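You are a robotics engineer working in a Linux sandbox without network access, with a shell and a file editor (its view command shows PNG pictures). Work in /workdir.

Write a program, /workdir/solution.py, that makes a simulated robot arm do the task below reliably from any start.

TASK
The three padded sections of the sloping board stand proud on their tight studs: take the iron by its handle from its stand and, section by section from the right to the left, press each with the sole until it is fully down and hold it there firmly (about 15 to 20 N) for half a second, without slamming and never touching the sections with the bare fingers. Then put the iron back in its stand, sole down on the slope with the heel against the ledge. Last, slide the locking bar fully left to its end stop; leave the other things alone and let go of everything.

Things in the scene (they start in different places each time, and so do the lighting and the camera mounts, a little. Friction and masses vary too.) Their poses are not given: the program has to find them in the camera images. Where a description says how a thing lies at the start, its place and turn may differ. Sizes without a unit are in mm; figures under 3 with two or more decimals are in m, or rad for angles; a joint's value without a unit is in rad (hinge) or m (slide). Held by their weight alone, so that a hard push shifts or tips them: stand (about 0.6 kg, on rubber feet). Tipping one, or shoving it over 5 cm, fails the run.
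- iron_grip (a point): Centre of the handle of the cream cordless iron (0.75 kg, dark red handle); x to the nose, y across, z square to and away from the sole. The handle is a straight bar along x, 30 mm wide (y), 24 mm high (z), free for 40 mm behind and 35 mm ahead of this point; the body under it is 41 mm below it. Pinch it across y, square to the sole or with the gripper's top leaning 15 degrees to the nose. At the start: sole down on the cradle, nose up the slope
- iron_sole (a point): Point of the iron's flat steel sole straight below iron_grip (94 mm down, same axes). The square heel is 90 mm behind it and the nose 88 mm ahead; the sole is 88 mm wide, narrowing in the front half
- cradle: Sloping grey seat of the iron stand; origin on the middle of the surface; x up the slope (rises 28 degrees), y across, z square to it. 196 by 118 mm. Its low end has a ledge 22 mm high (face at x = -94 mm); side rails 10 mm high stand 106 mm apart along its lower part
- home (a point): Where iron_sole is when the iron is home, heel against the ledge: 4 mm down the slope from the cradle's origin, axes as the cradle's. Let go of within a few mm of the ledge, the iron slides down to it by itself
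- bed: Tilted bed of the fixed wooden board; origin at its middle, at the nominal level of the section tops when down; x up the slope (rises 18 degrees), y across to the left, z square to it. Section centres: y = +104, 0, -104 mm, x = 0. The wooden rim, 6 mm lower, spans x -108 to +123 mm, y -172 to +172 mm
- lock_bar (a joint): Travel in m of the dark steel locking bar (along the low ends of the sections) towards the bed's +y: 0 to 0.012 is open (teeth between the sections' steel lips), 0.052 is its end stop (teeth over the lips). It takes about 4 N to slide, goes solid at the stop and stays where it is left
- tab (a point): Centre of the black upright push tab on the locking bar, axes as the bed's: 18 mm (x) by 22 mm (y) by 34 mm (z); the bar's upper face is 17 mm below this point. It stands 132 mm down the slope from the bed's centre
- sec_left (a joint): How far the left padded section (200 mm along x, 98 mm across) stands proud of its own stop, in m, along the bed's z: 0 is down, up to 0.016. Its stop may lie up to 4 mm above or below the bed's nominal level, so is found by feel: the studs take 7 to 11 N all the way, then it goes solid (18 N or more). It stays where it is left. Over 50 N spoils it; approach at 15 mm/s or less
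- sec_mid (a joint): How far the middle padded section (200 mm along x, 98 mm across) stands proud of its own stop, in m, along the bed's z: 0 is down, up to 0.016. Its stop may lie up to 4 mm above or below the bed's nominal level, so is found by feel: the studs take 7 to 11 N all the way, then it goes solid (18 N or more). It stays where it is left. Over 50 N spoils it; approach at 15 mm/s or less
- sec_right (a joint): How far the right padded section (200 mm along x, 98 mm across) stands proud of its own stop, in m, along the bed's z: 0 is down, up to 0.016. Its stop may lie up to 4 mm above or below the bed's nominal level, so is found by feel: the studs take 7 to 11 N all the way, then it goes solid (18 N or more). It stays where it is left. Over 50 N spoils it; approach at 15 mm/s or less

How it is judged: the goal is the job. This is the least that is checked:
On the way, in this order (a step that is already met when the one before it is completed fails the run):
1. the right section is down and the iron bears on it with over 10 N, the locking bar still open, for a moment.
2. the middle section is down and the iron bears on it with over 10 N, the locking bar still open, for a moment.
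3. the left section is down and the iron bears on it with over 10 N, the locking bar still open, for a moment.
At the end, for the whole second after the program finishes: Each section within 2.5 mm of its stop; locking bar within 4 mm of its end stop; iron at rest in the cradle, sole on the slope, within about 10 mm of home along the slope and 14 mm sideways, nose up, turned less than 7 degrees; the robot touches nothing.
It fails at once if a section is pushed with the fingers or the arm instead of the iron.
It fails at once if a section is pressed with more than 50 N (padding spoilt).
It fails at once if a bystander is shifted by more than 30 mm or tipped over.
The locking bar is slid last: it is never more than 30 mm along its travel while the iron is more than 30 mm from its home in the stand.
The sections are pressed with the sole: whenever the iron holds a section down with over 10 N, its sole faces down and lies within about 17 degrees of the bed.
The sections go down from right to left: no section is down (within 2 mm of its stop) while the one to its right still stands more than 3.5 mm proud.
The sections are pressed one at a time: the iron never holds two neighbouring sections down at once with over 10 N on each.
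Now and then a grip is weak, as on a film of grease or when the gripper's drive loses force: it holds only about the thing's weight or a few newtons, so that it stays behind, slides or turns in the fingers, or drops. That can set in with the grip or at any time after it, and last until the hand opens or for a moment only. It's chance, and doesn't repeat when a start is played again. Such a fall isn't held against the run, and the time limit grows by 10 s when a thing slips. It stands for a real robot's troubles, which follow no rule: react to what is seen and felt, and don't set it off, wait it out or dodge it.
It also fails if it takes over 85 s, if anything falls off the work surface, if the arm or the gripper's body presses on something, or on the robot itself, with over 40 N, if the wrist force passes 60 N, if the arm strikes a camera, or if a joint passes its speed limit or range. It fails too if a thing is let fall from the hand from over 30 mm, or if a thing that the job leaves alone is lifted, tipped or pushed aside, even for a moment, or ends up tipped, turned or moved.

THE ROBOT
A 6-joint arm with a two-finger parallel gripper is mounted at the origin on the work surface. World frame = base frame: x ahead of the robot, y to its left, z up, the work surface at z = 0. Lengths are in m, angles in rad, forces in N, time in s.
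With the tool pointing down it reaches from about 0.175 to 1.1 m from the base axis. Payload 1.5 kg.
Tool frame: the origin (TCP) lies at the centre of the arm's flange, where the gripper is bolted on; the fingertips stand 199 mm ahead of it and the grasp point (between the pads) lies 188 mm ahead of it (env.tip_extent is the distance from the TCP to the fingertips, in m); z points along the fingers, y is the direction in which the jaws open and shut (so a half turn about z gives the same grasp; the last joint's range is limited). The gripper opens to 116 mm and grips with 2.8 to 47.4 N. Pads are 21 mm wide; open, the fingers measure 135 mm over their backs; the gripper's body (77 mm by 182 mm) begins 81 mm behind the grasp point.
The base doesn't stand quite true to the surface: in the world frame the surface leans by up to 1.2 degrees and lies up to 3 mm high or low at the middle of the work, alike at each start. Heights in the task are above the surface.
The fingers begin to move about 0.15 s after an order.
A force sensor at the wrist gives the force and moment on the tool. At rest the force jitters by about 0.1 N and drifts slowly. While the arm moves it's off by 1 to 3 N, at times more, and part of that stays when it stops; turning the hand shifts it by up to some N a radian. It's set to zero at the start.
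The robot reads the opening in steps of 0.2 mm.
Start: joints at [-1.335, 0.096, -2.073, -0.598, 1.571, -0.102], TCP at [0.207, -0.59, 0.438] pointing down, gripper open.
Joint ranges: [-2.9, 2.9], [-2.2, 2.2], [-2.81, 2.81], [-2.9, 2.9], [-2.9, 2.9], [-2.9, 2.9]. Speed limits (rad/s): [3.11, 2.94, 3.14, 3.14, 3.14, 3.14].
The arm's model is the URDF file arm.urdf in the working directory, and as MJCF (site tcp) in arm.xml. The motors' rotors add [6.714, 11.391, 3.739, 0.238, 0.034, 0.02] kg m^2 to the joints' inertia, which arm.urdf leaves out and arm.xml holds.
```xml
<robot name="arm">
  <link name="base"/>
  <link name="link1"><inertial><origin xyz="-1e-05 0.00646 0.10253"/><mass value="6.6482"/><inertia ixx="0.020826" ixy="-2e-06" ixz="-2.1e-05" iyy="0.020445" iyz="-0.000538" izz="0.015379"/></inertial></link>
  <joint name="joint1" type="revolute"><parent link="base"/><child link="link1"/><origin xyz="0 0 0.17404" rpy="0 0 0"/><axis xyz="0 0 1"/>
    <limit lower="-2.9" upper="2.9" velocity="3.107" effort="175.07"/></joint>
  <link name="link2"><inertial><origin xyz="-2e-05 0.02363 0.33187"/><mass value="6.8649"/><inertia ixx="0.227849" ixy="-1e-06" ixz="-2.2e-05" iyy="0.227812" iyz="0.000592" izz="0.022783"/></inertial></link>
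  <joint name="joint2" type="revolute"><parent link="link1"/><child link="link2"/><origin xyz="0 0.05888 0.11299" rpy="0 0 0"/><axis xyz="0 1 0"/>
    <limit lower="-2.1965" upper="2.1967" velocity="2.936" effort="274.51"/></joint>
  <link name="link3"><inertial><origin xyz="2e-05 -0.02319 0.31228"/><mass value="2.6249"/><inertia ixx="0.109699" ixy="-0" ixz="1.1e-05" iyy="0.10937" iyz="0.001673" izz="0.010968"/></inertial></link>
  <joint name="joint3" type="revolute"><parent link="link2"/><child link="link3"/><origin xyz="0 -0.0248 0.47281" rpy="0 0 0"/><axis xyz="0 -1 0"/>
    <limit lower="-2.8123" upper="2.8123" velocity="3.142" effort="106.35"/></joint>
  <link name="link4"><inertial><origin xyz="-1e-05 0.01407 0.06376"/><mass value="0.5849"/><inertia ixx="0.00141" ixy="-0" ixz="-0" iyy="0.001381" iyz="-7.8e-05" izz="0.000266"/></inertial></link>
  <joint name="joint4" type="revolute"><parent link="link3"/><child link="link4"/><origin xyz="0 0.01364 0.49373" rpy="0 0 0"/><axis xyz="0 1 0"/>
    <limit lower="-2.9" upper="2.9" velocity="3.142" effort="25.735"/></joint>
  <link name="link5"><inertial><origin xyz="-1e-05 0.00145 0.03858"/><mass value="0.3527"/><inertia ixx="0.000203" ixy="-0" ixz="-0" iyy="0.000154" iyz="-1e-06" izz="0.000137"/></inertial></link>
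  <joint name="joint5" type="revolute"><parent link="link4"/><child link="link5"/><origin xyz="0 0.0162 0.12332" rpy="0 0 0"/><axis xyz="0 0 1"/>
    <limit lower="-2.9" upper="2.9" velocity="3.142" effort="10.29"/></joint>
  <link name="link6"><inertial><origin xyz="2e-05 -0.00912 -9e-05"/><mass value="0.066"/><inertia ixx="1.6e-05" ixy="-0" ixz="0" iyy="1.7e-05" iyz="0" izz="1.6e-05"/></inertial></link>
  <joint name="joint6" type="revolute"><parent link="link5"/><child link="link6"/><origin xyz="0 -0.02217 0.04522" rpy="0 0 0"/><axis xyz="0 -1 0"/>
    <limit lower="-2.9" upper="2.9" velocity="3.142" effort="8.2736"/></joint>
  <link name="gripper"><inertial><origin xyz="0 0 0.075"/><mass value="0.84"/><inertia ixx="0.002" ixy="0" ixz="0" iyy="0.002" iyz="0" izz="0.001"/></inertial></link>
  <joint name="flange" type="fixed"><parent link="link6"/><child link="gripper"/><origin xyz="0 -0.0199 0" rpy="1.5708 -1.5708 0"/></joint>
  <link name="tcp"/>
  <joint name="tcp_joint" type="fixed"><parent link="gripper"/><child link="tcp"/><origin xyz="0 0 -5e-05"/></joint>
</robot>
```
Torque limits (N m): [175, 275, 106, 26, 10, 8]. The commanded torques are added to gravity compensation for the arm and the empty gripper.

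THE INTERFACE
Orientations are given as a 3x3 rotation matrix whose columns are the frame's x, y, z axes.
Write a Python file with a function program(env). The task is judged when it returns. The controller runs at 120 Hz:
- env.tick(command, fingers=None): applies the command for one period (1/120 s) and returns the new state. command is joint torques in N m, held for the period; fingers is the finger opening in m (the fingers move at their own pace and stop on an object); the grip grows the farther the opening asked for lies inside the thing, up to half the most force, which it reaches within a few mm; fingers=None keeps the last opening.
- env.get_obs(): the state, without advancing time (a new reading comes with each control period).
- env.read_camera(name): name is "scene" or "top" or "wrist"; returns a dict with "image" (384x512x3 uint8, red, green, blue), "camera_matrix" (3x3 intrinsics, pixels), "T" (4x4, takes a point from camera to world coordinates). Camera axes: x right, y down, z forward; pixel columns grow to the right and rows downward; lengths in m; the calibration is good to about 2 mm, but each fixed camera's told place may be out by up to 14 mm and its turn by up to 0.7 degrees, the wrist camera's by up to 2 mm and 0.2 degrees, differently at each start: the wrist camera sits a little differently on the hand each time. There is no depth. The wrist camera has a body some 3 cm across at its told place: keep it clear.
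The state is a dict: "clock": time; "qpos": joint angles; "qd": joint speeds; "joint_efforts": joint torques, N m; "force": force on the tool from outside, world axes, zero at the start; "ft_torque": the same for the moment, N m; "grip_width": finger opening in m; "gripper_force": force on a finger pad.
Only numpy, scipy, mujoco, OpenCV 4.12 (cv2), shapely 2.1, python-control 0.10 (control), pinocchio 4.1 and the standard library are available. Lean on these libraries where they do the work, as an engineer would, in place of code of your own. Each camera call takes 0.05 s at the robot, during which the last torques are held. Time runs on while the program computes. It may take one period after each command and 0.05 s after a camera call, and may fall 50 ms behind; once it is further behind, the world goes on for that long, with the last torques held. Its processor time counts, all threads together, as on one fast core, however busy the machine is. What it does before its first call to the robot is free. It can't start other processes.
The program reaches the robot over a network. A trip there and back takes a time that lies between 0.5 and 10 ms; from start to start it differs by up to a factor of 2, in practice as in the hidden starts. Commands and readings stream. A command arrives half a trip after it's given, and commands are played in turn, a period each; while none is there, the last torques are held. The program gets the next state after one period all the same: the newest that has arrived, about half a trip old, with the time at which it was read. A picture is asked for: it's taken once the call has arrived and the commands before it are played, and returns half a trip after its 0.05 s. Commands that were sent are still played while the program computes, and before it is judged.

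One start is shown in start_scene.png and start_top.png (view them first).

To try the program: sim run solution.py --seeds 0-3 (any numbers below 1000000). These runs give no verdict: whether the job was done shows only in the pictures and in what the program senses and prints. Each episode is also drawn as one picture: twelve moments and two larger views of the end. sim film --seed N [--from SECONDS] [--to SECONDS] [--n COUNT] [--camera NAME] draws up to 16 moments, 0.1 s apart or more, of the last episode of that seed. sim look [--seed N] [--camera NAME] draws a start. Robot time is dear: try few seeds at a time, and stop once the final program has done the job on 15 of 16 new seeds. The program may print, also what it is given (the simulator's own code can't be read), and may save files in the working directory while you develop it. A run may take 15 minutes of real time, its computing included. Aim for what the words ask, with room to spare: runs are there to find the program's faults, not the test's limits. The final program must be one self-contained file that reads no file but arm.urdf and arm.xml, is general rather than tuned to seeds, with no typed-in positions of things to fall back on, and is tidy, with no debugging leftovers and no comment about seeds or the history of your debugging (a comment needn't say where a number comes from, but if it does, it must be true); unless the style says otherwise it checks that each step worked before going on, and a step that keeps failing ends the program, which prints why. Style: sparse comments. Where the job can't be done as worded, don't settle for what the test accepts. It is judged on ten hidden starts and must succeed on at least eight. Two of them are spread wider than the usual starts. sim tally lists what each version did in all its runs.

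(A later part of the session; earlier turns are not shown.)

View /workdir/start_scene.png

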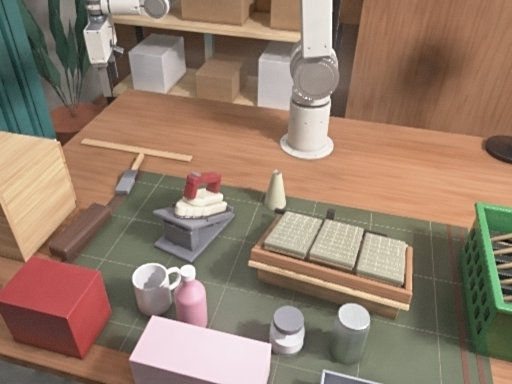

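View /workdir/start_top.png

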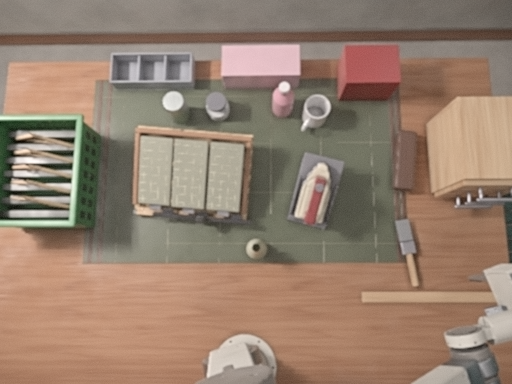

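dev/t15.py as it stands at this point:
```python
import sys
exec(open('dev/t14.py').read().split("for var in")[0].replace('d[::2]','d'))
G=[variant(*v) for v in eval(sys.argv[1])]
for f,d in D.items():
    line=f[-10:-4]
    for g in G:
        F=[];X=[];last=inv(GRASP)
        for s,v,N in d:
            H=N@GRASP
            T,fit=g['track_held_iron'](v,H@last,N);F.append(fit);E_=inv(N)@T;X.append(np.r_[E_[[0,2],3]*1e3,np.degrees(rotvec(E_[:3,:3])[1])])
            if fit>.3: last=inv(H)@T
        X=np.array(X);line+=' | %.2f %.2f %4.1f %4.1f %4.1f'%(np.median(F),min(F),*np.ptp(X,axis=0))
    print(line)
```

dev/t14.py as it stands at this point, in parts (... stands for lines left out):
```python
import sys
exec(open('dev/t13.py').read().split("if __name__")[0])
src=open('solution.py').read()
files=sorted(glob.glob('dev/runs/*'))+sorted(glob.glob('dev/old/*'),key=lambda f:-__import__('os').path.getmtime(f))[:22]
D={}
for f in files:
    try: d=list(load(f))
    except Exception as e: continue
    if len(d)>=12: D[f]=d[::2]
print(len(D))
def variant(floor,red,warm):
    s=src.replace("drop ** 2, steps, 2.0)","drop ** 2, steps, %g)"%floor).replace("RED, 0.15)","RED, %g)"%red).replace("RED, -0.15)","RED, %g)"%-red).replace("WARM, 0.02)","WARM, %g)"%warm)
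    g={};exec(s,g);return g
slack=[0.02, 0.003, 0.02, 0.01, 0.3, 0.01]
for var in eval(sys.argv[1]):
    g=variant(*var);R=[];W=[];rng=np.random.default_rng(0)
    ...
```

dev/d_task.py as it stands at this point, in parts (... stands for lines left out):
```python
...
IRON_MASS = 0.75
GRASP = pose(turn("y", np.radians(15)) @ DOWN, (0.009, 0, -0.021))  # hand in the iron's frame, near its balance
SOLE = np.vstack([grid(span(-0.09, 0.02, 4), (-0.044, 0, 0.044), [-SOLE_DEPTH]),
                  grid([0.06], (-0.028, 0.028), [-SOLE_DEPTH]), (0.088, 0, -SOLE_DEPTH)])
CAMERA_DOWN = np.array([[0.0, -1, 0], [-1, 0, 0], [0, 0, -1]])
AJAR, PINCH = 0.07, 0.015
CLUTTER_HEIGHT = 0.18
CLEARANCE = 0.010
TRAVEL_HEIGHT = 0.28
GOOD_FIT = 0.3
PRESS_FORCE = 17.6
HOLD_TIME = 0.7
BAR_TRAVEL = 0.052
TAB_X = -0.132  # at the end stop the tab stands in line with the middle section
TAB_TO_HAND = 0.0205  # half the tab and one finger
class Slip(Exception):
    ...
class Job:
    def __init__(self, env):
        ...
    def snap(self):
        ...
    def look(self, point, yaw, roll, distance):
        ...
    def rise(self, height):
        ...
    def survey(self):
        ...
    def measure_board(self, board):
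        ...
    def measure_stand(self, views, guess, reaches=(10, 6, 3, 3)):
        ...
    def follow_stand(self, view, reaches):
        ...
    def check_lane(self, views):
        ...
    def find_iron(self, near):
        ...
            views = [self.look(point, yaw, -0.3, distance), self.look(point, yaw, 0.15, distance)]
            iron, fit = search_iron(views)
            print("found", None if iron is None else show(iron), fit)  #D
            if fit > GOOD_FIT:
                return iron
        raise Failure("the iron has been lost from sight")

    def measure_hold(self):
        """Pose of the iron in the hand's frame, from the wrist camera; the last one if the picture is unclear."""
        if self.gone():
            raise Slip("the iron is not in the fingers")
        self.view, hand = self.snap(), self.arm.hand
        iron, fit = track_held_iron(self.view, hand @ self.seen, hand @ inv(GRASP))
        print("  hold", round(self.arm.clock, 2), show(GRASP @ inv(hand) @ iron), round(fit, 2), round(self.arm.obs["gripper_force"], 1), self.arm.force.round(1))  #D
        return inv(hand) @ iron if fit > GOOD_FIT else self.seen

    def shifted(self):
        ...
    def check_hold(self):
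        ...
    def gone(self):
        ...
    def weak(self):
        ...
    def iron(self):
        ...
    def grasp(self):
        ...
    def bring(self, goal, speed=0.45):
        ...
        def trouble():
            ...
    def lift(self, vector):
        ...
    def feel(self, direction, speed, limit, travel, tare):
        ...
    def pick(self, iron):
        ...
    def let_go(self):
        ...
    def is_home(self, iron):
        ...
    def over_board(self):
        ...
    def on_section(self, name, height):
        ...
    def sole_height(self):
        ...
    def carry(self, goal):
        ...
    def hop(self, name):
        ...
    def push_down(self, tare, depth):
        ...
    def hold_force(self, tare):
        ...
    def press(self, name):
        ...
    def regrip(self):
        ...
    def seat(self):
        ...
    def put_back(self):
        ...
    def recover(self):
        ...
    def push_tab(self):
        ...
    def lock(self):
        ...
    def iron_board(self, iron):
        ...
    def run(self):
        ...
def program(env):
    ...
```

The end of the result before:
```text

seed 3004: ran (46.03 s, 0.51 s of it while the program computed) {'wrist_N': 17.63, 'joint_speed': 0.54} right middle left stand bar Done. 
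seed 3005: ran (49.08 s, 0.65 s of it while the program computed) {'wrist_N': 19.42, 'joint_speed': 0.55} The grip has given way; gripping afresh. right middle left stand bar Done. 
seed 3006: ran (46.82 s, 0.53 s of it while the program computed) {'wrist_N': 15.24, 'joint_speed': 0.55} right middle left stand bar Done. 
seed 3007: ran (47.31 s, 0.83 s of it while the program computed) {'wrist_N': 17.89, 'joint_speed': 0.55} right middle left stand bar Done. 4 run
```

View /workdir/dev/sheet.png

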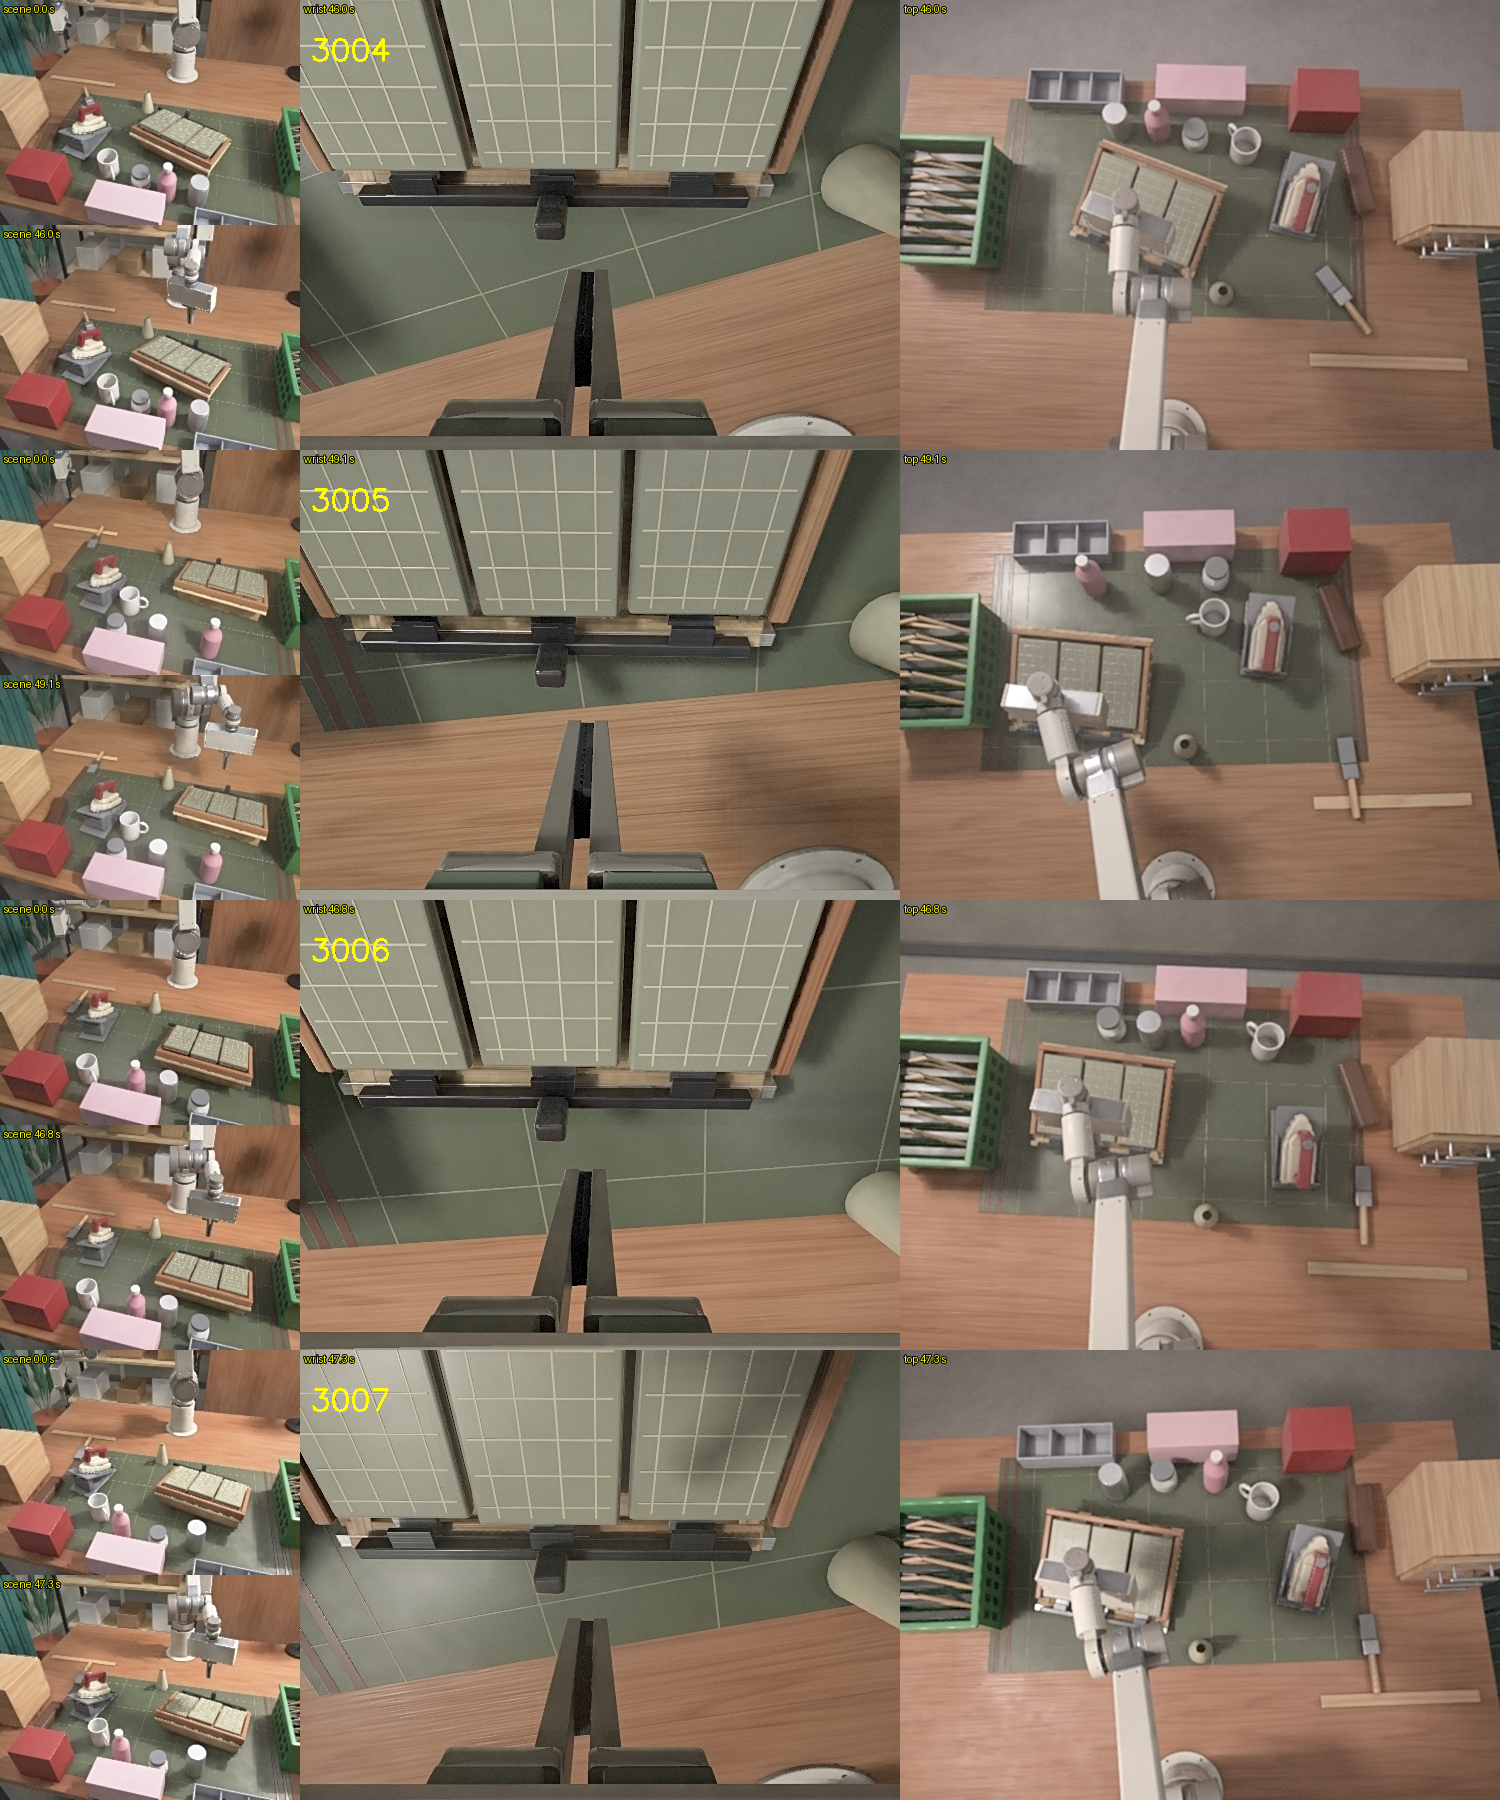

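```bash
cd /workdir && sim film --seed 3005 --from 10 --to 21.25 --n 16 --camera wrist
```

```text
picture: /workdir/pics/part_3_3005.png
```

View /workdir/pics/part_3_3005.png

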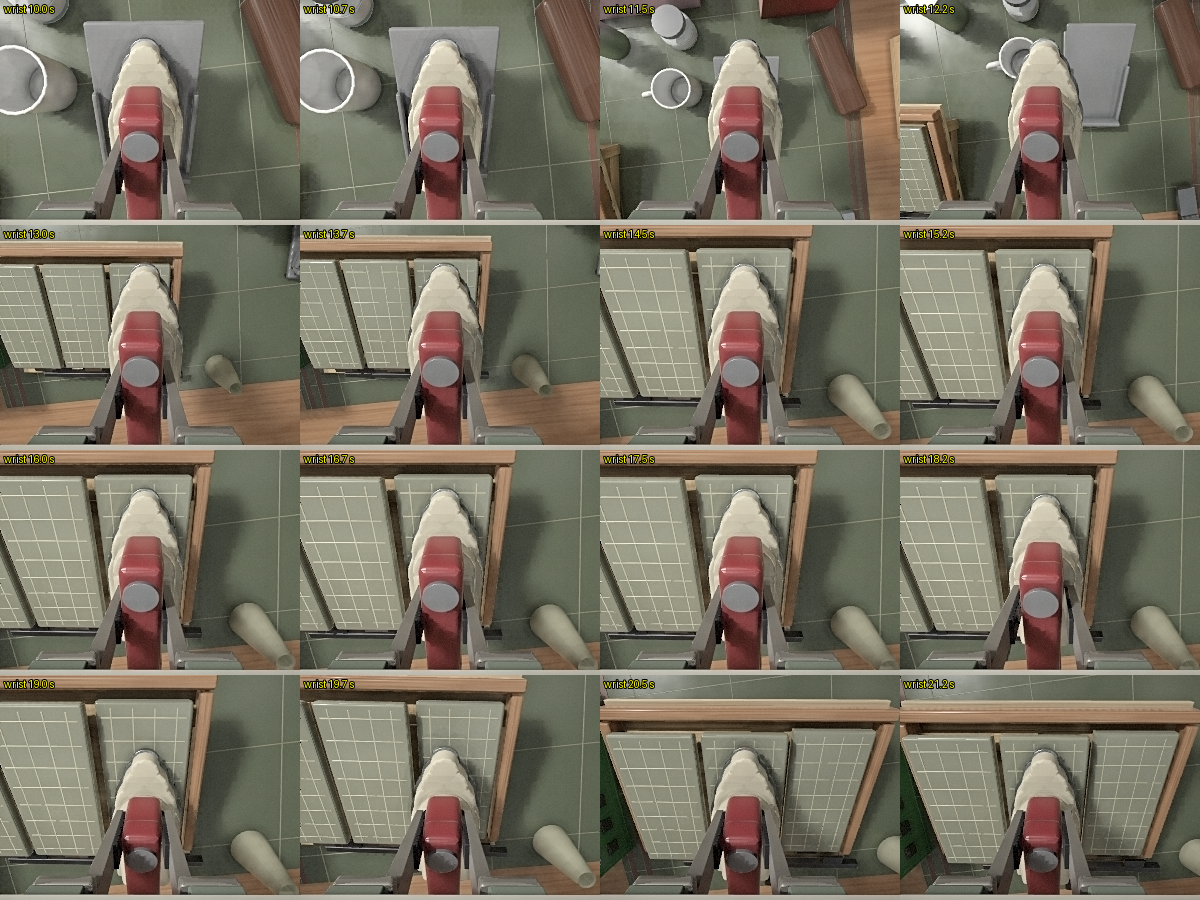

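```bash
cd /workdir && sim film --seed 3005 --from 17.2 --to 18.7 --n 16 --camera wrist; cp pics/$(ls -t pics | head -1) dev/keep3005.png; sim run dev/logged.py --seeds 3005 | cut -c1-150
```

View /workdir/dev/keep3005.png

```text
picture: /workdir/pics/part_4_3005.png
seed 3005: ran (49.08 s, 0.66 s of it while the program computed)
  peaks (forces smoothed over 0.04 s; joint_speed as a share of its limit): {'wrist_N': 19.45, 'joint_speed': 0.55}
  printed:
    spot [494.9 218.6  97.   -7.  -18.   -0. ] 0.7504252374950667 [ 577.5 -254.3  150.    -5.8  -28.     0. ] 0.8002154747380125
    bed [ 5.  -2.2 -1.9  0.4  0.1  0.3] [499.7 235.6  97.2  -6.9 -17.9   0.1] 0.9743589743589743 [-0.004   0.0014  0.0025]
    iron [ 584.8 -240.9  143.2   -7.2  -27.9    0.1] [ 582.3 -240.8  148.9   -6.7  -27.9   -0.1] 0.601010101010101
    stand [ 1.7  0.4  0.3 -0.   0.   0. ] 0.5687732342007435
    lane 12529 855 812 812 (array([ 0.6121, -0.1467,  0.06  ]), array([ 0.6891, -0.0487,  0.13  ]))
      hold 9.96 [-2.8 -0.4 -4.5  0.1 -0.8 -0.8] 0.63 23.7 [ 1.2 -0.5  1.9]
      hold 10.51 [-2.3 -0.5 -3.5  0.2 -0.4 -0.5] 0.64 23.7 [ 0.4 -1.7 -6.2]
    carry False [0.1547 0.1093]
      hold 11.57 [-3.1 -0.3 -5.  -0.  -0.8 -0.5] 0.59 23.7 [ 0.4 -1.8 -6.1]
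      hold 13.38 [-2.9 -0.3 -4.9 -0.1 -0.8 -0.6] 0.63 23.7 [ 0.2 -1.8 -6.2]
       held 16.2 {1: 17.0, -1: 23.0}
      hold 18.05 [ 0.  -1.1  1.8  0.2  1.  -0.8] 0.55 23.7 [-4.8 -0.6  9.3]
    right top -4.0 stop -7.9 True False
    The grip has given way; gripping afresh.
      hold 18.77 [-39.2  -0.4   0.4  -0.2   0.7  -0.5] 0.56 23.7 [ 0.4 -2.2  0.5]
    The right section is down.
      hold 19.52 [-39.7  -0.9  -1.4   0.   -1.7   0.1] 0.55 23.7 [ 0.3 -1.9 -6.3]
      hold 20.55 [-39.1  -1.   -0.6   0.1  -1.5   0. ] 0.56 23.7 [-0.  -1.7 -6. ]
       held 18.1 {1: 14.0, -1: 20.0}
      hold 24.35 [-38.6  -0.7   1.4  -0.    1.2  -0.1] 0.61 23.8 [-7.1 -0.7 10.4]
    middle top 1.4 stop -7.2 True True
    The middle section is down.
      hold 24.95 [-38.8  -0.9   0.7   0.1   0.3  -0. ] 0.62 23.7 [ 0.4 -1.7 -6.3]
      hold 25.95 [-38.9  -0.8   0.6   0.1   0.4  -0.1] 0.65 23.7 [-0.2 -0.9 -5.8]
       held 16.7 {1: 14.0, -1: 20.0}
      hold 30.02 [-38.3  -0.9   1.7   0.1   1.3  -0.2] 0.62 23.8 [-5.4 -0.9  9.5]
    left top 2.5 stop -7.9 True False
    The left section is down.
      hold 30.54 [-39.   -0.8   0.3   0.    0.2  -0.1] 0.6 23.7 [ 0.4 -2.1 -6.7]
      hold 31.9 [-40.   -0.7  -0.8  -0.1  -0.1   0. ] 0.61 23.7 [ 0.4 -1.7 -6.1]
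    carry False [0.1186 0.1378]
      hold 32.86 [-39.2  -0.9   0.2   0.1   0.2  -0.1] 0.54 23.7 [ 0.4 -1.5 -5.7]
      hold 34.66 [-40.2  -0.7  -1.1  -0.   -0.2  -0. ] 0.72 23.7 [ 0.3 -1.4 -6.4]
      hold 35.67 [-39.8  -0.8  -0.8   0.1  -0.1  -0.2] 0.62 23.7 [ 0.7 -1.4 -6.3]
    stand [ 0.9 -2.4  0.2  0.7  0.  -0. ] 0.6666666666666666
      hold 37.04 [-39.6  -0.7  -0.4   0.    0.4  -0.1] 0.68 23.7 [-0.6 -1.3 -3.2]
    seat [ 8.7 -0.4  5.1 -0.4  1.4  0.3]
    seat [-0.3 -0.4  5.2 -0.2  1.4  0.2]
    let go [-2.1 -0.6 -0.1  0.4  0.3 -0. ] 0.6243386243386243
    The iron is back in its stand.
    bar -0.0009794851468530145 17.603758842892052 6
    The locking bar is at its end stop.
    Done.
    dev/runs/fd0d6e.pkl
seed 3005 drawn, picture: /workdir/pics/film_45_3005.png
1 run
```

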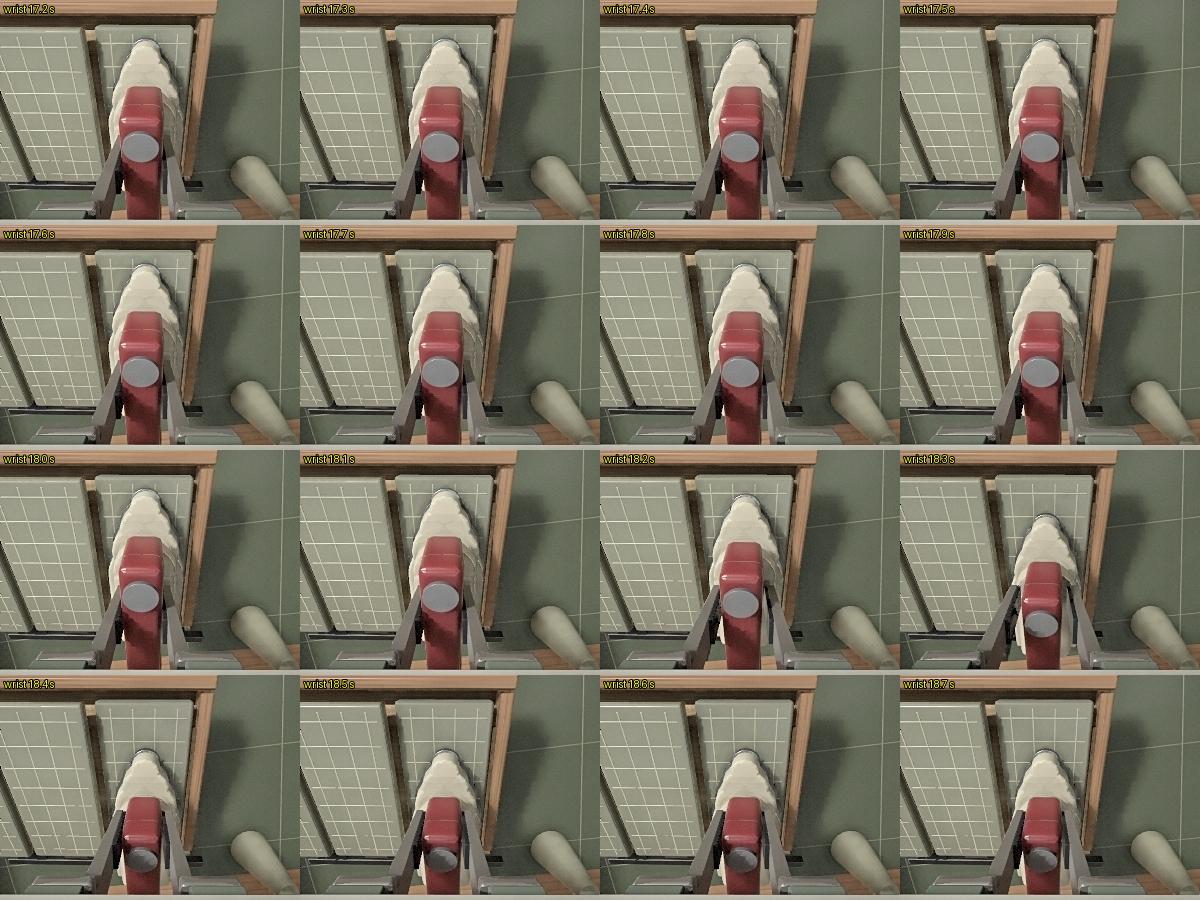

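```bash
cd /workdir && cat > dev/t16.py <<'E'
import sys
exec(open('dev/t14.py').read().split("def variant")[0].replace('d[::2]','d').replace('len(d)>=12','len(d)>=8'))
pts=np.array([DIAL.mean(0),(0.059,0,-0.045),(0.087,0,-0.07)])
import pickle
OUT={}
for f,d in D.items():
    print(f);last=inv(GRASP);first=None;OUT[f]=[]
    for s,v,N in d:
        H=N@GRASP
        T,fit=track_held_iron(v,H@last,N);E_=inv(N)@T;px=v.project(apply(T,pts))[:,1]
        if first is None: first=px
        if fit>.3: last=inv(H)@T
        OUT[f].append((s['obs'],inv(H)@T,fit,inv(H)@v.T))
        print('  %5.1f %s fit %.2f'%(s['obs']['clock'],'P' if s['obs']['force'][2]>5 else ' ',fit),np.r_[E_[[0,2],3]*1e3,np.degrees(rotvec(E_[:3,:3])[1])].round(1),(px-first).round(1)) if s['obs']['force'][2]>5 or abs(px-first).max()>4 or px is first else 0
pickle.dump(OUT,open('dev/holds.pkl','wb'));print(v.K)
E
export OMP_NUM_THREADS=1; python dev/t16.py
```

```text
25
dev/runs/00686b.pkl
    9.9   fit 0.55 [1.4 2.4 0.5] [0. 0. 0.]
   12.6   fit 0.57 [-1.4 -4.7  0.7] [-6.6 -0.4  2.6]
   12.8   fit 0.58 [-1.4 -4.7  0.7] [-6.5 -0.4  2.5]
   17.5 P fit 0.55 [-1.7 -4.9  0.2] [-5.4 -0.5  2. ]
   18.2   fit 0.48 [-1.  -3.5  0.9] [-5.8 -0.2  2.6]
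   19.2   fit 0.50 [-1.7 -4.9  0.6] [-6.1 -0.1  2.9]
   24.0 P fit 0.59 [-2.7 -7.  -0.5] [-5.9 -0.7  1.9]
   24.6   fit 0.50 [-1.4 -4.4  0.7] [-6.  -0.3  2.6]
   25.7   fit 0.51 [-1.4 -4.6  0.8] [-6.5 -0.3  2.7]
   30.8 P fit 0.53 [-1.7 -4.9  0.2] [-5.4 -0.4  2.2]
   31.4   fit 0.47 [-1.3 -4.3  0.7] [-6.2 -0.3  2.5]
   32.8   fit 0.54 [-1.4 -4.5  0.8] [-6.2 -0.2  2.7]
   33.2   fit 0.55 [-1.3 -4.2  0.6] [-5.9 -0.4  2.3]
   34.7   fit 0.56 [-0.9 -3.8  0.3] [-5.4 -1.   1.2]
   35.1   fit 0.49 [-0.9 -3.7  1.1] [-6.7 -0.4  2.6]
   37.5   fit 0.57 [-0.3 -2.2  0.6] [-4.5 -0.6  1.3]
dev/runs/192c3e.pkl
    9.3   fit 0.55 [ 8.7 -0.4 -1. ] [0. 0. 0.]
   15.5 P fit 0.53 [ 8.1 -1.7 -0.6] [-1.4  0.5  1.4]
   21.1 P fit 0.52 [ 8.2 -1.7 -0.7] [-1.5  0.3  1.3]
   26.8 P fit 0.54 [ 8.1 -1.8 -0.8] [-1.4  0.3  1.2]
dev/runs/19c8f6.pkl
    9.9   fit 0.52 [ 8.  -0.1 -1.5] [0. 0. 0.]
   10.4   fit 0.59 [ 9.2 -2.2  2.7] [-13.   -0.6   5. ]
   11.2   fit 0.59 [ 9.  -2.2  3. ] [-13.1  -0.1   5.8]
   12.5   fit 0.57 [ 8.9 -2.4  2.8] [-12.7  -0.1   5.7]
   16.5 P fit 0.55 [ 8.3 -1.7 -0.5] [-5.  -1.   0.8]
   17.1   fit 0.55 [ 8.4 -1.5  0.1] [-6.  -0.9  1.4]
   18.1   fit 0.56 [ 8.  -2.3 -0.1] [-6.1 -0.7  1.7]
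   21.5 P fit 0.51 [ 7.9 -2.2 -0.7] [-4.8 -0.9  0.9]
   22.1   fit 0.52 [ 8.  -2.3 -0.3] [-5.9 -0.9  1.4]
   23.1   fit 0.58 [ 8.2 -2.  -0.2] [-5.9 -0.9  1.3]
   26.7 P fit 0.54 [ 8.3 -1.7 -0.6] [-4.8 -1.1  0.6]
   27.2   fit 0.57 [ 8.1 -2.  -0.2] [-5.7 -0.8  1.3]
   28.6   fit 0.55 [ 8.4 -1.6 -0.2] [-5.5 -1.   1.1]
   28.9   fit 0.55 [ 8.4 -1.5 -0.2] [-5.6 -0.9  1.2]
   30.3   fit 0.54 [ 8.6 -1.8 -0.3] [-6.2 -1.7  0.3]
   30.9   fit 0.64 [ 8.9 -1.1 -0.1] [-5.9 -1.5  0.4]
   32.7   fit 0.61 [ 8.3 -1.5 -0.2] [-5.9 -1.5  0.4]
dev/runs/2b11ad.pkl
   10.0   fit 0.58 [-0.8 -1.2 -0.1] [0. 0. 0.]
   17.7 P fit 0.49 [-0.4 -0.   0.6] [0.3 0.8 1. ]
   23.3 P fit 0.51 [-2.5 -4.2 -0.5] [-0.8  0.5  1.3]
   29.6 P fit 0.54 [-2.4 -4.  -0.5] [-0.9  0.3  1. ]
dev/runs/4219ee.pkl
    9.4   fit 0.60 [ 9.9 -2.  -2.2] [0. 0. 0.]
   12.2   fit 0.59 [ 8.3 -8.6  2.2] [-13.9   1.6   9.2]
   12.6   fit 0.60 [ 8.3 -8.5  2.2] [-13.8   1.7   9.2]
   19.0 P fit 0.58 [ 8.5 -6.9 -1.6] [-5.8 -0.4  2.3]
   19.7   fit 0.55 [ 9.1 -6.5  0.1] [-8.9  0.4  4.9]
   20.7   fit 0.50 [ 9.  -6.3  0.2] [-9.   0.1  4.5]
   25.4 P fit 0.57 [ 8.1 -7.7 -2. ] [-5.5 -0.5  2.1]
   26.1   fit 0.52 [ 9.1 -6.1  0.2] [-8.9  0.2  4.7]
   27.1   fit 0.49 [ 8.4 -7.4 -0.1] [-8.9  0.3  4.9]
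   32.6 P fit 0.53 [ 8.  -7.6 -1.7] [-5.7 -0.   2.8]
   33.1   fit 0.55 [ 8.7 -6.8  0.1] [-8.9  0.5  5.1]
   34.5   fit 0.55 [ 8.7 -6.8  0. ] [-8.8  0.4  4.8]
   35.4   fit 0.58 [ 7.9 -8.7 -0.6] [-8.9  0.1  4.7]
   36.7   fit 0.63 [ 8.3 -8.  -0. ] [-9.6  0.3  5.2]
   37.7   fit 0.66 [ 9.1 -6.3  0.4] [-9.5  0.2  5. ]
   40.5   fit 0.70 [ 8.5 -6.3 -0.6] [-7.2  0.2  3.9]
dev/runs/59be92.pkl
    9.9   fit 0.58 [1.4 3.6 0.5] [0. 0. 0.]
   12.5   fit 0.53 [-21.2 -30.    1. ] [-10.6  12.1  24.9]
   23.7   fit 0.43 [-0.5 -3.5 -3.6] [-1.1 -4.6 -6.4]
   24.2   fit 0.51 [-2.3  2.3 -8. ] [21.2  2.2 -6.4]
   25.4   fit 0.42 [-2.5  3.1 -6.8] [20.6  3.6 -3.9]
   26.7   fit 0.48 [-3.7  0.7 -7.4] [19.7  3.6 -3.4]
   34.1 P fit 0.52 [-2.3  4.2  0.9] [8.1 7.6 8.2]
   34.8   fit 0.61 [-2.   4.5  0.6] [8.5 7.1 7.2]
   35.8   fit 0.57 [-2.8  3.4  0.3] [8.5 7.4 7.6]
   40.6 P fit 0.52 [-5.5 -0.2 -1.1] [10.1  8.6  9.1]
   41.3   fit 0.55 [-2.4  3.9  0.4] [8.5 7.3 7.5]
   42.3   fit 0.55 [-2.5  3.7  0.3] [8.5 7.2 7.4]
   46.9 P fit 0.51 [-3.8  2.2 -0.1] [9.2 8.1 8.5]
   47.4   fit 0.54 [-2.4  4.1  0.5] [8.5 7.3 7.5]
   48.8   fit 0.55 [-2.   4.5  0.6] [8.4 7.1 7.2]
   49.2   fit 0.56 [-2.   4.5  0.6] [8.5 7.1 7.3]
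   50.5   fit 0.51 [-1.3  4.9  0.4] [8.3 6.1 5.8]
   51.1   fit 0.54 [-1.4  5.1  0.6] [8.2 6.5 6.3]
   53.1   fit 0.51 [-1.9  4.4  0.8] [8.  7.1 7.4]
dev/runs/8dbc30.pkl
    9.8   fit 0.59 [-0.5  0.6 -0.6] [0. 0. 0.]
   19.4 P fit 0.51 [0.3 2.5 1.2] [-1.3  1.2  2.4]
   25.2 P fit 0.56 [-14.    6.4   1.2] [33.2 30.2 31.8]
   26.1   fit 0.56 [-35.6   5.3   0.6] [68.9 64.1 68.1]
   26.9   fit 0.55 [-35.9   2.8  -3.7] [72.4 61.7 63. ]
   27.9   fit 0.57 [-36.9   1.6  -4.4] [72.6 61.9 63.3]
   32.5 P fit 0.62 [-39.8   1.2  -1.4] [71.  66.  70.2]
   33.0   fit 0.57 [-40.3   0.   -2.8] [72.1 65.5 69.1]
   34.4   fit 0.58 [-39.    1.3  -2.3] [71.6 64.9 68.2]
   35.3   fit 0.56 [-39.2   0.1  -3.8] [72.3 63.9 66.5]
   36.8   fit 0.51 [-33.9   4.1  -2.3] [69.3 60.  61.7]
   37.8   fit 0.66 [-35.4   4.8  -0.5] [69.7 63.1 66.3]
   39.5   fit 0.70 [-35.2   5.2   0.1] [69.1 63.4 66.8]
dev/runs/8de91f.pkl
    9.7   fit 0.52 [ 6.2 -5.4 -1. ] [0. 0. 0.]
   16.9 P fit 0.48 [ 5.8 -5.5 -0.7] [0.2 0.9 1.4]
   22.7 P fit 0.47 [ 5.9 -5.6 -0.9] [0.2 0.6 0.8]
   28.5 P fit 0.47 [ 5.6 -5.8 -0.7] [0.2 1.1 1.6]
dev/runs/9c6158.pkl
    9.2   fit 0.64 [ 8.6 -1.4 -0.9] [0. 0. 0.]
   15.0 P fit 0.53 [ 8.1 -1.9 -0.7] [0.  0.9 1.4]
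   20.6 P fit 0.56 [-18.    5.4   1.1] [60.6 55.3 58.3]
   21.0 P fit 0.54 [-18.1   5.3   1. ] [60.6 55.2 58.3]
   32.8 P fit 0.60 [ 7.4 -3.1 -0.6] [-0.7  1.3  2.5]
   38.2 P fit 0.60 [ 7.4 -3.1 -0.7] [-0.5  1.2  2.2]
dev/runs/a0845c.pkl
    9.7   fit 0.42 [-2.  -1.2 -1.6] [0. 0. 0.]
   18.2 P fit 0.37 [-2.4 -1.  -0.9] [0.1 1.3 1.9]
   24.6 P fit 0.35 [-2.9 -1.2 -0.4] [-0.2  2.3  3.6]
   30.9 P fit 0.40 [-3.5 -2.7 -1.3] [-0.1  1.7  2.7]
dev/runs/ab636e.pkl
    9.6   fit 0.48 [0.1 1.  0.5] [0. 0. 0.]
   19.4   fit 0.56 [-11.2 -40.5  -1. ] [-35.9 -11.8  -0. ]
   20.1   fit 0.69 [-11.4 -42.3  -3.1] [-34.8 -13.6  -3.1]
   21.2   fit 0.66 [-12.5 -44.   -4. ] [-33.9 -13.4  -3.1]
   22.4   fit 0.65 [-13.  -41.7   1. ] [-36.7  -8.7   5.2]
   23.4   fit 0.57 [-12.7 -41.3   1. ] [-36.7  -8.9   4.9]
   25.6   fit 0.59 [-13.  -41.9  -0.2] [-36.  -10.    2.8]
   34.6   fit 0.37 [-13.4 -29.5   6.1] [-27.6   3.1  18.2]
   35.0   fit 0.40 [-13.3 -29.7   5.5] [-27.5   2.4  17.2]
   35.5   fit 0.39 [-13.6 -29.8   5.8] [-27.5   2.9  18. ]
   36.1   fit 0.41 [-14.5 -31.    5.8] [-27.3   3.6  19. ]
   36.6   fit 0.39 [-13.4 -29.6   5.9] [-27.6   2.9  17.9]
   38.9   fit 0.41 [-12.2 -28.9   4. ] [-26.9  -0.   13.3]
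   44.9   fit 0.48 [ 0.8 -0.8  1.4] [-6.2 -2.3 -0.7]
   55.0   fit 0.52 [-0.6 -4.9 -2.2] [-4.  -5.  -5.7]
   55.3   fit 0.53 [-0.8 -5.4 -2.1] [-4.6 -5.1 -5.6]
   56.4   fit 0.57 [-1.1 -5.4 -1.8] [-4.7 -4.3 -4.3]
   57.9   fit 0.61 [-1.6 -6.2 -1. ] [-6.4 -3.7 -2.5]
   58.9   fit 0.50 [ 0.6 -1.9  0. ] [-5.2 -3.6 -3.1]
   61.5   fit 0.48 [ 0.3 -1.8  0.6] [-6.  -3.2 -2.2]
dev/runs/ad24ba.pkl
    9.5   fit 0.52 [0.6 2.9 0.6] [0. 0. 0.]
   10.0   fit 0.53 [-6.6 -8.8  0.7] [-5.6  3.5  8.4]
   10.3   fit 0.54 [-6.9 -9.1  0.7] [-5.6  3.7  8.7]
   21.2 P fit 0.48 [1.1 3.  0.9] [-1.4 -0.6 -0.4]
   31.8 P fit 0.45 [-16.1  11.8   1.2] [47.9 38.6 38.1]
   32.6   fit 0.45 [-17.6  11.4   1.1] [50.4 40.8 40.5]
   33.3   fit 0.47 [-17.4   8.2  -3.9] [52.9 35.9 31.9]
   34.3   fit 0.51 [-16.8   8.7  -3.9] [52.8 35.3 31. ]
   37.8 P fit 0.43 [-17.4  11.4   0.9] [50.1 40.4 39.9]
   38.4   fit 0.48 [-17.    8.4  -4. ] [52.7 35.2 30.9]
   39.8   fit 0.50 [-17.4   8.7  -3.4] [52.8 36.4 32.7]
   40.2   fit 0.50 [-17.4   8.7  -3.4] [52.8 36.5 32.8]
   41.5   fit 0.49 [-17.    9.3  -2.9] [52.4 36.4 32.9]
   42.0   fit 0.49 [-17.2   9.5  -2.5] [52.4 37.  33.8]
   43.9   fit 0.51 [-17.1  12.2   1.3] [50.1 40.3 39.9]
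dev/runs/e98eb2.pkl
   10.1   fit 0.67 [-0.5 -1.3 -0.2] [0. 0. 0.]
   12.8   fit 0.11 [-11.9  -4.3 -10.5] [34.7 15.1  7.5]
   13.0   fit 0.11 [-0.4 -4.9 -7.5] [  6.5  -6.5 -13.2]
   20.1   fit 0.64 [-2.5 -2.7 -1.9] [4.1 1.5 0.5]
   20.6   fit 0.66 [-2.6 -3.1 -2.2] [4.4 1.4 0.2]
   21.7   fit 0.59 [-3.2 -3.7 -2.1] [4.4 2.  1.3]
   27.4 P fit 0.56 [-1.7 -0.1  0.3] [3.4 3.5 3.8]
   29.0   fit 0.56 [-3.8 -2.9 -0.6] [4.2 4.2 4.8]
   32.9 P fit 0.56 [-3.7 -2.7 -0.9] [4.9 4.3 4.5]
   33.4   fit 0.56 [-2.2 -0.5  0.3] [3.6 3.9 4.4]
   34.4   fit 0.55 [-2.2 -1.   0.1] [3.9 4.1 4.6]
   38.2 P fit 0.54 [-3.6 -2.5 -0.8] [5.  4.3 4.5]
   38.7   fit 0.52 [-2.7 -1.3 -0. ] [4.  4.1 4.6]
dev/runs/ee663e.pkl
    9.9   fit 0.60 [-2.3 -2.6 -0.5] [0. 0. 0.]
   10.4   fit 0.62 [-3.3 -3.9  3.3] [-6.3  3.   7.5]
   11.4   fit 0.54 [-3.8 -5.9  7.1] [-14.    5.3  14.1]
   11.7   fit 0.57 [-3.9 -5.6  7.4] [-14.    5.8  14.9]
   12.1   fit 0.58 [-3.8 -5.9  7.1] [-14.2   5.1  14. ]
   12.5   fit 0.60 [-4.  -5.6  7.6] [-14.1   6.1  15.4]
   13.4   fit 0.60 [-3.9 -4.9  8.3] [-14.    7.1  16.9]
   17.1   fit 0.57 [-4.9 -4.8  0.7] [-1.6  2.6  4.9]
   24.3   fit 0.61 [-2.3 -4.8 -3. ] [ 0.4 -3.1 -5. ]
   26.1   fit 0.61 [-2.4 -4.8 -2.7] [ 0.3 -2.6 -4.1]
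   31.9 P fit 0.53 [-1.1 -1.5  0.1] [-1.6 -1.  -0.9]
   37.0 P fit 0.50 [-2.6 -3.4 -0.8] [-0.4 -0.4 -0.4]
   43.0 P fit 0.48 [-2.2 -3.  -0.7] [-0.6 -0.6 -0.7]
   47.6   fit 0.61 [-2.2 -4.5 -2.4] [-0.  -2.7 -4.1]
dev/runs/fd0d6e.pkl
   10.0   fit 0.63 [-2.8 -4.5 -0.8] [0. 0. 0.]
   18.1 P fit 0.55 [-0.   1.8  1. ] [2.  1.1 0.6]
   18.8   fit 0.56 [-39.2   0.4   0.7] [68.9 64.6 68.5]
   19.5   fit 0.55 [-39.7  -1.4  -1.7] [70.5 63.4 66.2]
   20.6   fit 0.58 [-39.3  -0.8  -1.6] [70.7 63.2 65.9]
   24.4 P fit 0.61 [-38.7   1.3   1.1] [68.9 64.8 68.8]
   24.9   fit 0.62 [-38.8   0.8   0.3] [69.5 64.3 67.8]
   25.9   fit 0.62 [-39.    0.5   0.3] [69.4 64.3 67.9]
   30.0 P fit 0.67 [-38.5   1.5   1.2] [68.9 64.7 68.7]
   30.5   fit 0.60 [-39.1   0.2   0.2] [69.2 64.2 67.8]
   31.9   fit 0.61 [-40.   -0.8  -0.2] [69.3 64.4 68.3]
   32.9   fit 0.52 [-39.7  -0.6  -0.1] [69.2 64.3 68. ]
   34.7   fit 0.71 [-40.1  -1.   -0.1] [68.9 64.3 68.3]
   35.7   fit 0.62 [-39.8  -0.8  -0.1] [69.  64.2 68. ]
   37.0   fit 0.69 [-39.8  -0.6   0.3] [68.6 64.4 68.5]
dev/old/e4753c.pkl
   10.3   fit 0.44 [8.5 1.  0.9] [0. 0. 0.]
   10.8   fit 0.64 [10.3  1.1  1.2] [-4.4 -3.3 -3.1]
   13.4   fit 0.55 [ 7.4 -5.3 -0.5] [-5.5 -3.6 -2.9]
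   19.3 P fit 0.58 [ 9.  -1.6  0.3] [-4.4 -3.3 -3.1]
   19.9   fit 0.57 [ 9.  -1.5  0.4] [-4.5 -3.4 -3.1]
   20.9   fit 0.62 [ 8.4 -2.5  0. ] [-4.2 -3.2 -3. ]
   27.1 P fit 0.57 [ 9.2 -0.9  0.4] [-4.1 -3.3 -3.3]
   27.5 P fit 0.56 [ 9.2 -1.   0.4] [-4.1 -3.4 -3.4]
   31.6 P fit 0.60 [ 9.3 -0.9  0.5] [-4.3 -3.3 -3.2]
   32.2   fit 0.60 [ 8.8 -1.8  0.3] [-4.3 -3.3 -3. ]
   33.2   fit 0.57 [ 9.2 -1.   0.4] [-4.2 -3.3 -3.2]
   39.2 P fit 0.52 [ 9.  -1.4  0.3] [-4.1 -3.3 -3.2]
   39.5 P fit 0.53 [ 9.  -1.4  0.3] [-4.2 -3.2 -3.1]
   45.5 P fit 0.58 [ 8.6 -2.1  0.3] [-4.5 -3.1 -2.7]
   46.0   fit 0.59 [ 8.9 -1.5  0.3] [-4.3 -3.3 -3.2]
   47.4   fit 0.56 [ 9.  -1.5  0.3] [-4.3 -3.3 -3.1]
   48.3   fit 0.53 [ 7.4 -5.3 -0.5] [-5.5 -3.6 -2.9]
   52.6   fit 0.63 [ 9.4 -0.   0.7] [-4.  -3.4 -3.4]
dev/old/d0c268.pkl
   10.0   fit 0.61 [ 7.4 -1.9 -0.5] [0. 0. 0.]
   10.4   fit 0.60 [  0.1 -13.5  -0.2] [-3.5  5.1 10.1]
   10.7   fit 0.58 [  0.5 -13.3  -0.2] [-3.8  4.8  9.8]
   22.7 P fit 0.54 [ 7.6 -3.  -0.3] [-2.5 -1.  -0.4]
   27.5 P fit 0.52 [ 7.3 -3.5 -0.5] [-2.3 -1.1 -0.6]
   34.4 P fit 0.50 [ 7.6 -3.3 -0.6] [-2.4 -1.5 -1.1]
dev/old/df851f.pkl
   10.9   fit 0.46 [ 7.8 -2.9 -0.4] [0. 0. 0.]
   12.4   fit 0.48 [ 7.8 -5.6 -2.3] [-1.2 -3.2 -4.4]
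   20.4 P fit 0.54 [ 7.8 -3.5 -0.1] [-1.7 -0.4  0.2]
   27.5 P fit 0.50 [ 7.5 -4.3 -0.6] [-1.3 -0.6 -0.3]
   35.5 P fit 0.52 [ 7.6 -4.1 -0.6] [-1.3 -0.7 -0.4]
   35.9 P fit 0.52 [ 7.5 -4.2 -0.6] [-1.3 -0.7 -0.4]
   42.2 P fit 0.51 [ 7.7 -4.  -0.5] [-1.4 -0.7 -0.5]
dev/old/916f86.pkl
    9.8   fit 0.48 [ 7.5 -3.2 -0.7] [0. 0. 0.]
   26.8 P fit 0.52 [ 7.7 -3.9 -0.2] [-2.5 -0.6  0.2]
   33.5 P fit 0.49 [ 7.6 -4.2 -0.4] [-2.3 -0.7 -0.1]
   44.5 P fit 0.50 [ 7.7 -4.1 -0.4] [-2.4 -0.9 -0.3]
   49.2 P fit 0.51 [ 7.6 -4.3 -0.5] [-2.2 -0.9 -0.4]
   53.7   fit 0.50 [ 7.5 -6.  -2.2] [-2.  -3.2 -4. ]
dev/old/813d3e.pkl
    9.4   fit 0.68 [ 7.4 -3.  -0.8] [0. 0. 0.]
   18.9 P fit 0.48 [ 7.6 -2.6 -0.1] [-1.   0.3  0.9]
   29.2 P fit 0.49 [ 6.9 -3.6 -0.6] [-0.4  0.6  1.1]
   33.1 P fit 0.52 [ 6.9 -3.8 -0.7] [-0.4  0.5  1. ]
   38.4 P fit 0.52 [ 7.3 -3.2 -0.7] [-0.4  0.2  0.4]
dev/old/087107.pkl
    8.4   fit 0.53 [  7.5 -14.6  -1.9] [0. 0. 0.]
   11.2   fit 0.59 [  5.8 -18.   -0.4] [-3.7  1.8  4.7]
   16.9 P fit 0.58 [  6.5 -16.   -1.7] [-0.4  0.9  1.7]
   40.9 P fit 0.40 [  5.4 -14.   -0.1] [2.2 5.5 7.6]
   42.6   fit 0.38 [  5.3 -14.7   1. ] [-0.1  6.   9.4]
   47.3 P fit 0.42 [  6.1 -13.   -0.2] [2.5 4.9 6.5]
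dev/old/a4582e.pkl
    9.7   fit 0.59 [  7.3 -15.   -2.4] [0. 0. 0.]
   19.1 P fit 0.53 [  7.8 -13.5  -3.8] [ 3.2 -0.8 -2.9]
dev/old/214385014.pkl
    8.7   fit 0.63 [  9.  -10.5  -0.4] [0. 0. 0.]
    9.2   fit 0.65 [  4.1 -17.2   0. ] [-0.3  4.7  7.8]
   25.7 P fit 0.54 [  8.7 -10.7  -0.1] [0.  0.8 1.2]
   31.4 P fit 0.54 [  7.5 -13.4  -0.5] [-0.9  0.7  1.7]
   39.2 P fit 0.53 [  7.7 -13.   -0.4] [-0.7  0.8  1.8]
dev/old/214385013.pkl
    8.6   fit 0.65 [  8.  -11.3  -0.7] [0. 0. 0.]
   18.4 P fit 0.51 [  7.6 -11.7  -0.9] [0.5 0.3 0.2]
   25.1 P fit 0.50 [  7.2 -12.3  -1.5] [ 1.5  0.3 -0.1]
   30.5 P fit 0.52 [  7.5 -11.8  -1.4] [ 1.4  0.1 -0.5]
dev/old/214138565.pkl
    8.9   fit 0.53 [  5.2 -11.5  -2.2] [0. 0. 0.]
    9.4   fit 0.63 [  7.8 -11.8   0.3] [-9.9 -3.7 -1.2]
   11.7   fit 0.50 [  7.5 -11.6   0.4] [-9.  -2.7 -0.1]
   19.3   fit 0.53 [  7.3 -12.3   0.2] [-8.9 -2.7 -0.2]
   20.2   fit 0.53 [  7.3 -12.3   0.3] [-9.3 -2.8 -0.2]
   27.8   fit 0.54 [  6.9 -12.8  -0.4] [-8.3 -3.  -0.8]
   28.8   fit 0.55 [  7.4 -12.6  -0.2] [-9.2 -3.5 -1.3]
   36.4   fit 0.57 [  7.1 -12.7  -0.6] [-8.1 -3.4 -1.6]
   39.2   fit 0.63 [  7.8 -12.2   0.2] [-10.1  -3.8  -1.3]
[[359.22   0.   256.56]
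 [  0.   359.22 190.95]
 [  0.     0.     1.  ]]
```

```bash
cd /workdir && grep -n "def measure_hold" -A32 dev/d_task.py; grep -n "def press" -A26 dev/d_task.py; sed -n 1,22p dev/d_task.py
```

```text
147:    def measure_hold(self):
148-        """Pose of the iron in the hand's frame, from the wrist camera; the last one if the picture is unclear."""
149-        if self.gone():
150-            raise Slip("the iron is not in the fingers")
151-        self.view, hand = self.snap(), self.arm.hand
152-        iron, fit = track_held_iron(self.view, hand @ self.seen, hand @ inv(GRASP))
153-        print("  hold", round(self.arm.clock, 2), show(GRASP @ inv(hand) @ iron), round(fit, 2), round(self.arm.obs["gripper_force"], 1), self.arm.force.round(1))  #D
154-        return inv(hand) @ iron if fit > GOOD_FIT else self.seen
155-
156-    def shifted(self):
157-        """Whether the iron has moved in the fingers; if so, takes up its new place there."""
158-        now = self.measure_hold()
159-        sight = self.seen[:3, 3] - self.wrist_mount[:3, 3]
160-        travel = now[:3, 3] - self.seen[:3, 3]
161-        across = np.linalg.norm(np.cross(travel, sight)) / np.linalg.norm(sight)  # depth is the less certain part
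162-        if across < 0.0025 and np.linalg.norm(travel) < 0.009 and gap(now, self.seen)[1] < np.radians(6):
163-            return False
164-        self.seen, self.held = now, now @ inv(self.seen) @ self.held
165-        return True
166-
167-    def check_hold(self):
168-        if self.shifted():
169-            raise Slip("the iron has moved in the fingers")
170-        if self.weak():
171-            raise Slip("the grip has lost force")
172-
173-    def gone(self):
174-        return self.arm.obs["grip_width"] < 0.026
175-
176-    def weak(self):
177-        return self.arm.obs["gripper_force"] < 12
178-
179-    # ---- handling the iron
351:    def press(self, name):
352-        """Presses a section down, and renews the grip if it gives way."""
353-        arm, normal = self.arm, self.bed[:3, 2]
354-        top = self.tops[name]
355-        self.bring(self.on_section(name, np.clip(self.sole_height(), top, top + 0.006)), speed=0.25)
356-        tare = arm.wait(0.25)
357-        resting = (tare - self.hanging) @ normal > 3.5
358-        solid = self.push_down(self.hanging if resting else tare, 0.036 + max(self.grasp[2, 3] - GRASP[2, 3], 0))
359-        depth = inv(self.held)[2, 3]
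360-        try:
361-            gave_way = self.shifted() and inv(self.held)[2, 3] < depth - 0.003
362-            stop = (inv(self.bed) @ self.iron)[2, 3] - SOLE_DEPTH
363-            print(name, "top", round(self.tops[name] * 1e3, 1), "stop", round(stop * 1e3, 1), solid, resting)  #D
364-            if gave_way or self.weak():
365-                self.regrip()
366-        finally:
367-            arm.relax()
368-        if not solid or stop > top + 0.008:
369-            raise Slip(f"the {name} section did not go solid under the iron")
370-        self.tops[name] = stop
371-        if name in self.to_press:
372-            self.to_press.remove(name)
373-            print(f"The {name} section is down.")
374-
375-    def regrip(self):
376-        """Opens and shuts the fingers while their tips pin the iron, which would slide off the board if let go."""
377-        print("The grip has given way; gripping afresh.")
# ---------------------------------------------------------------- task

IRON_MASS = 0.75
GRASP = pose(turn("y", np.radians(15)) @ DOWN, (0.009, 0, -0.021))  # hand in the iron's frame, near its balance
SOLE = np.vstack([grid(span(-0.09, 0.02, 4), (-0.044, 0, 0.044), [-SOLE_DEPTH]),
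                  grid([0.06], (-0.028, 0.028), [-SOLE_DEPTH]), (0.088, 0, -SOLE_DEPTH)])
CAMERA_DOWN = np.array([[0.0, -1, 0], [-1, 0, 0], [0, 0, -1]])
AJAR, PINCH = 0.07, 0.015
CLUTTER_HEIGHT = 0.18
CLEARANCE = 0.010
TRAVEL_HEIGHT = 0.28
GOOD_FIT = 0.3
PRESS_FORCE = 17.6
HOLD_TIME = 0.7
BAR_TRAVEL = 0.052
TAB_X = -0.132  # at the end stop the tab stands in line with the middle section
TAB_TO_HAND = 0.0205  # half the tab and one finger


class Slip(Exception):
    """The iron is not where it should be."""
```

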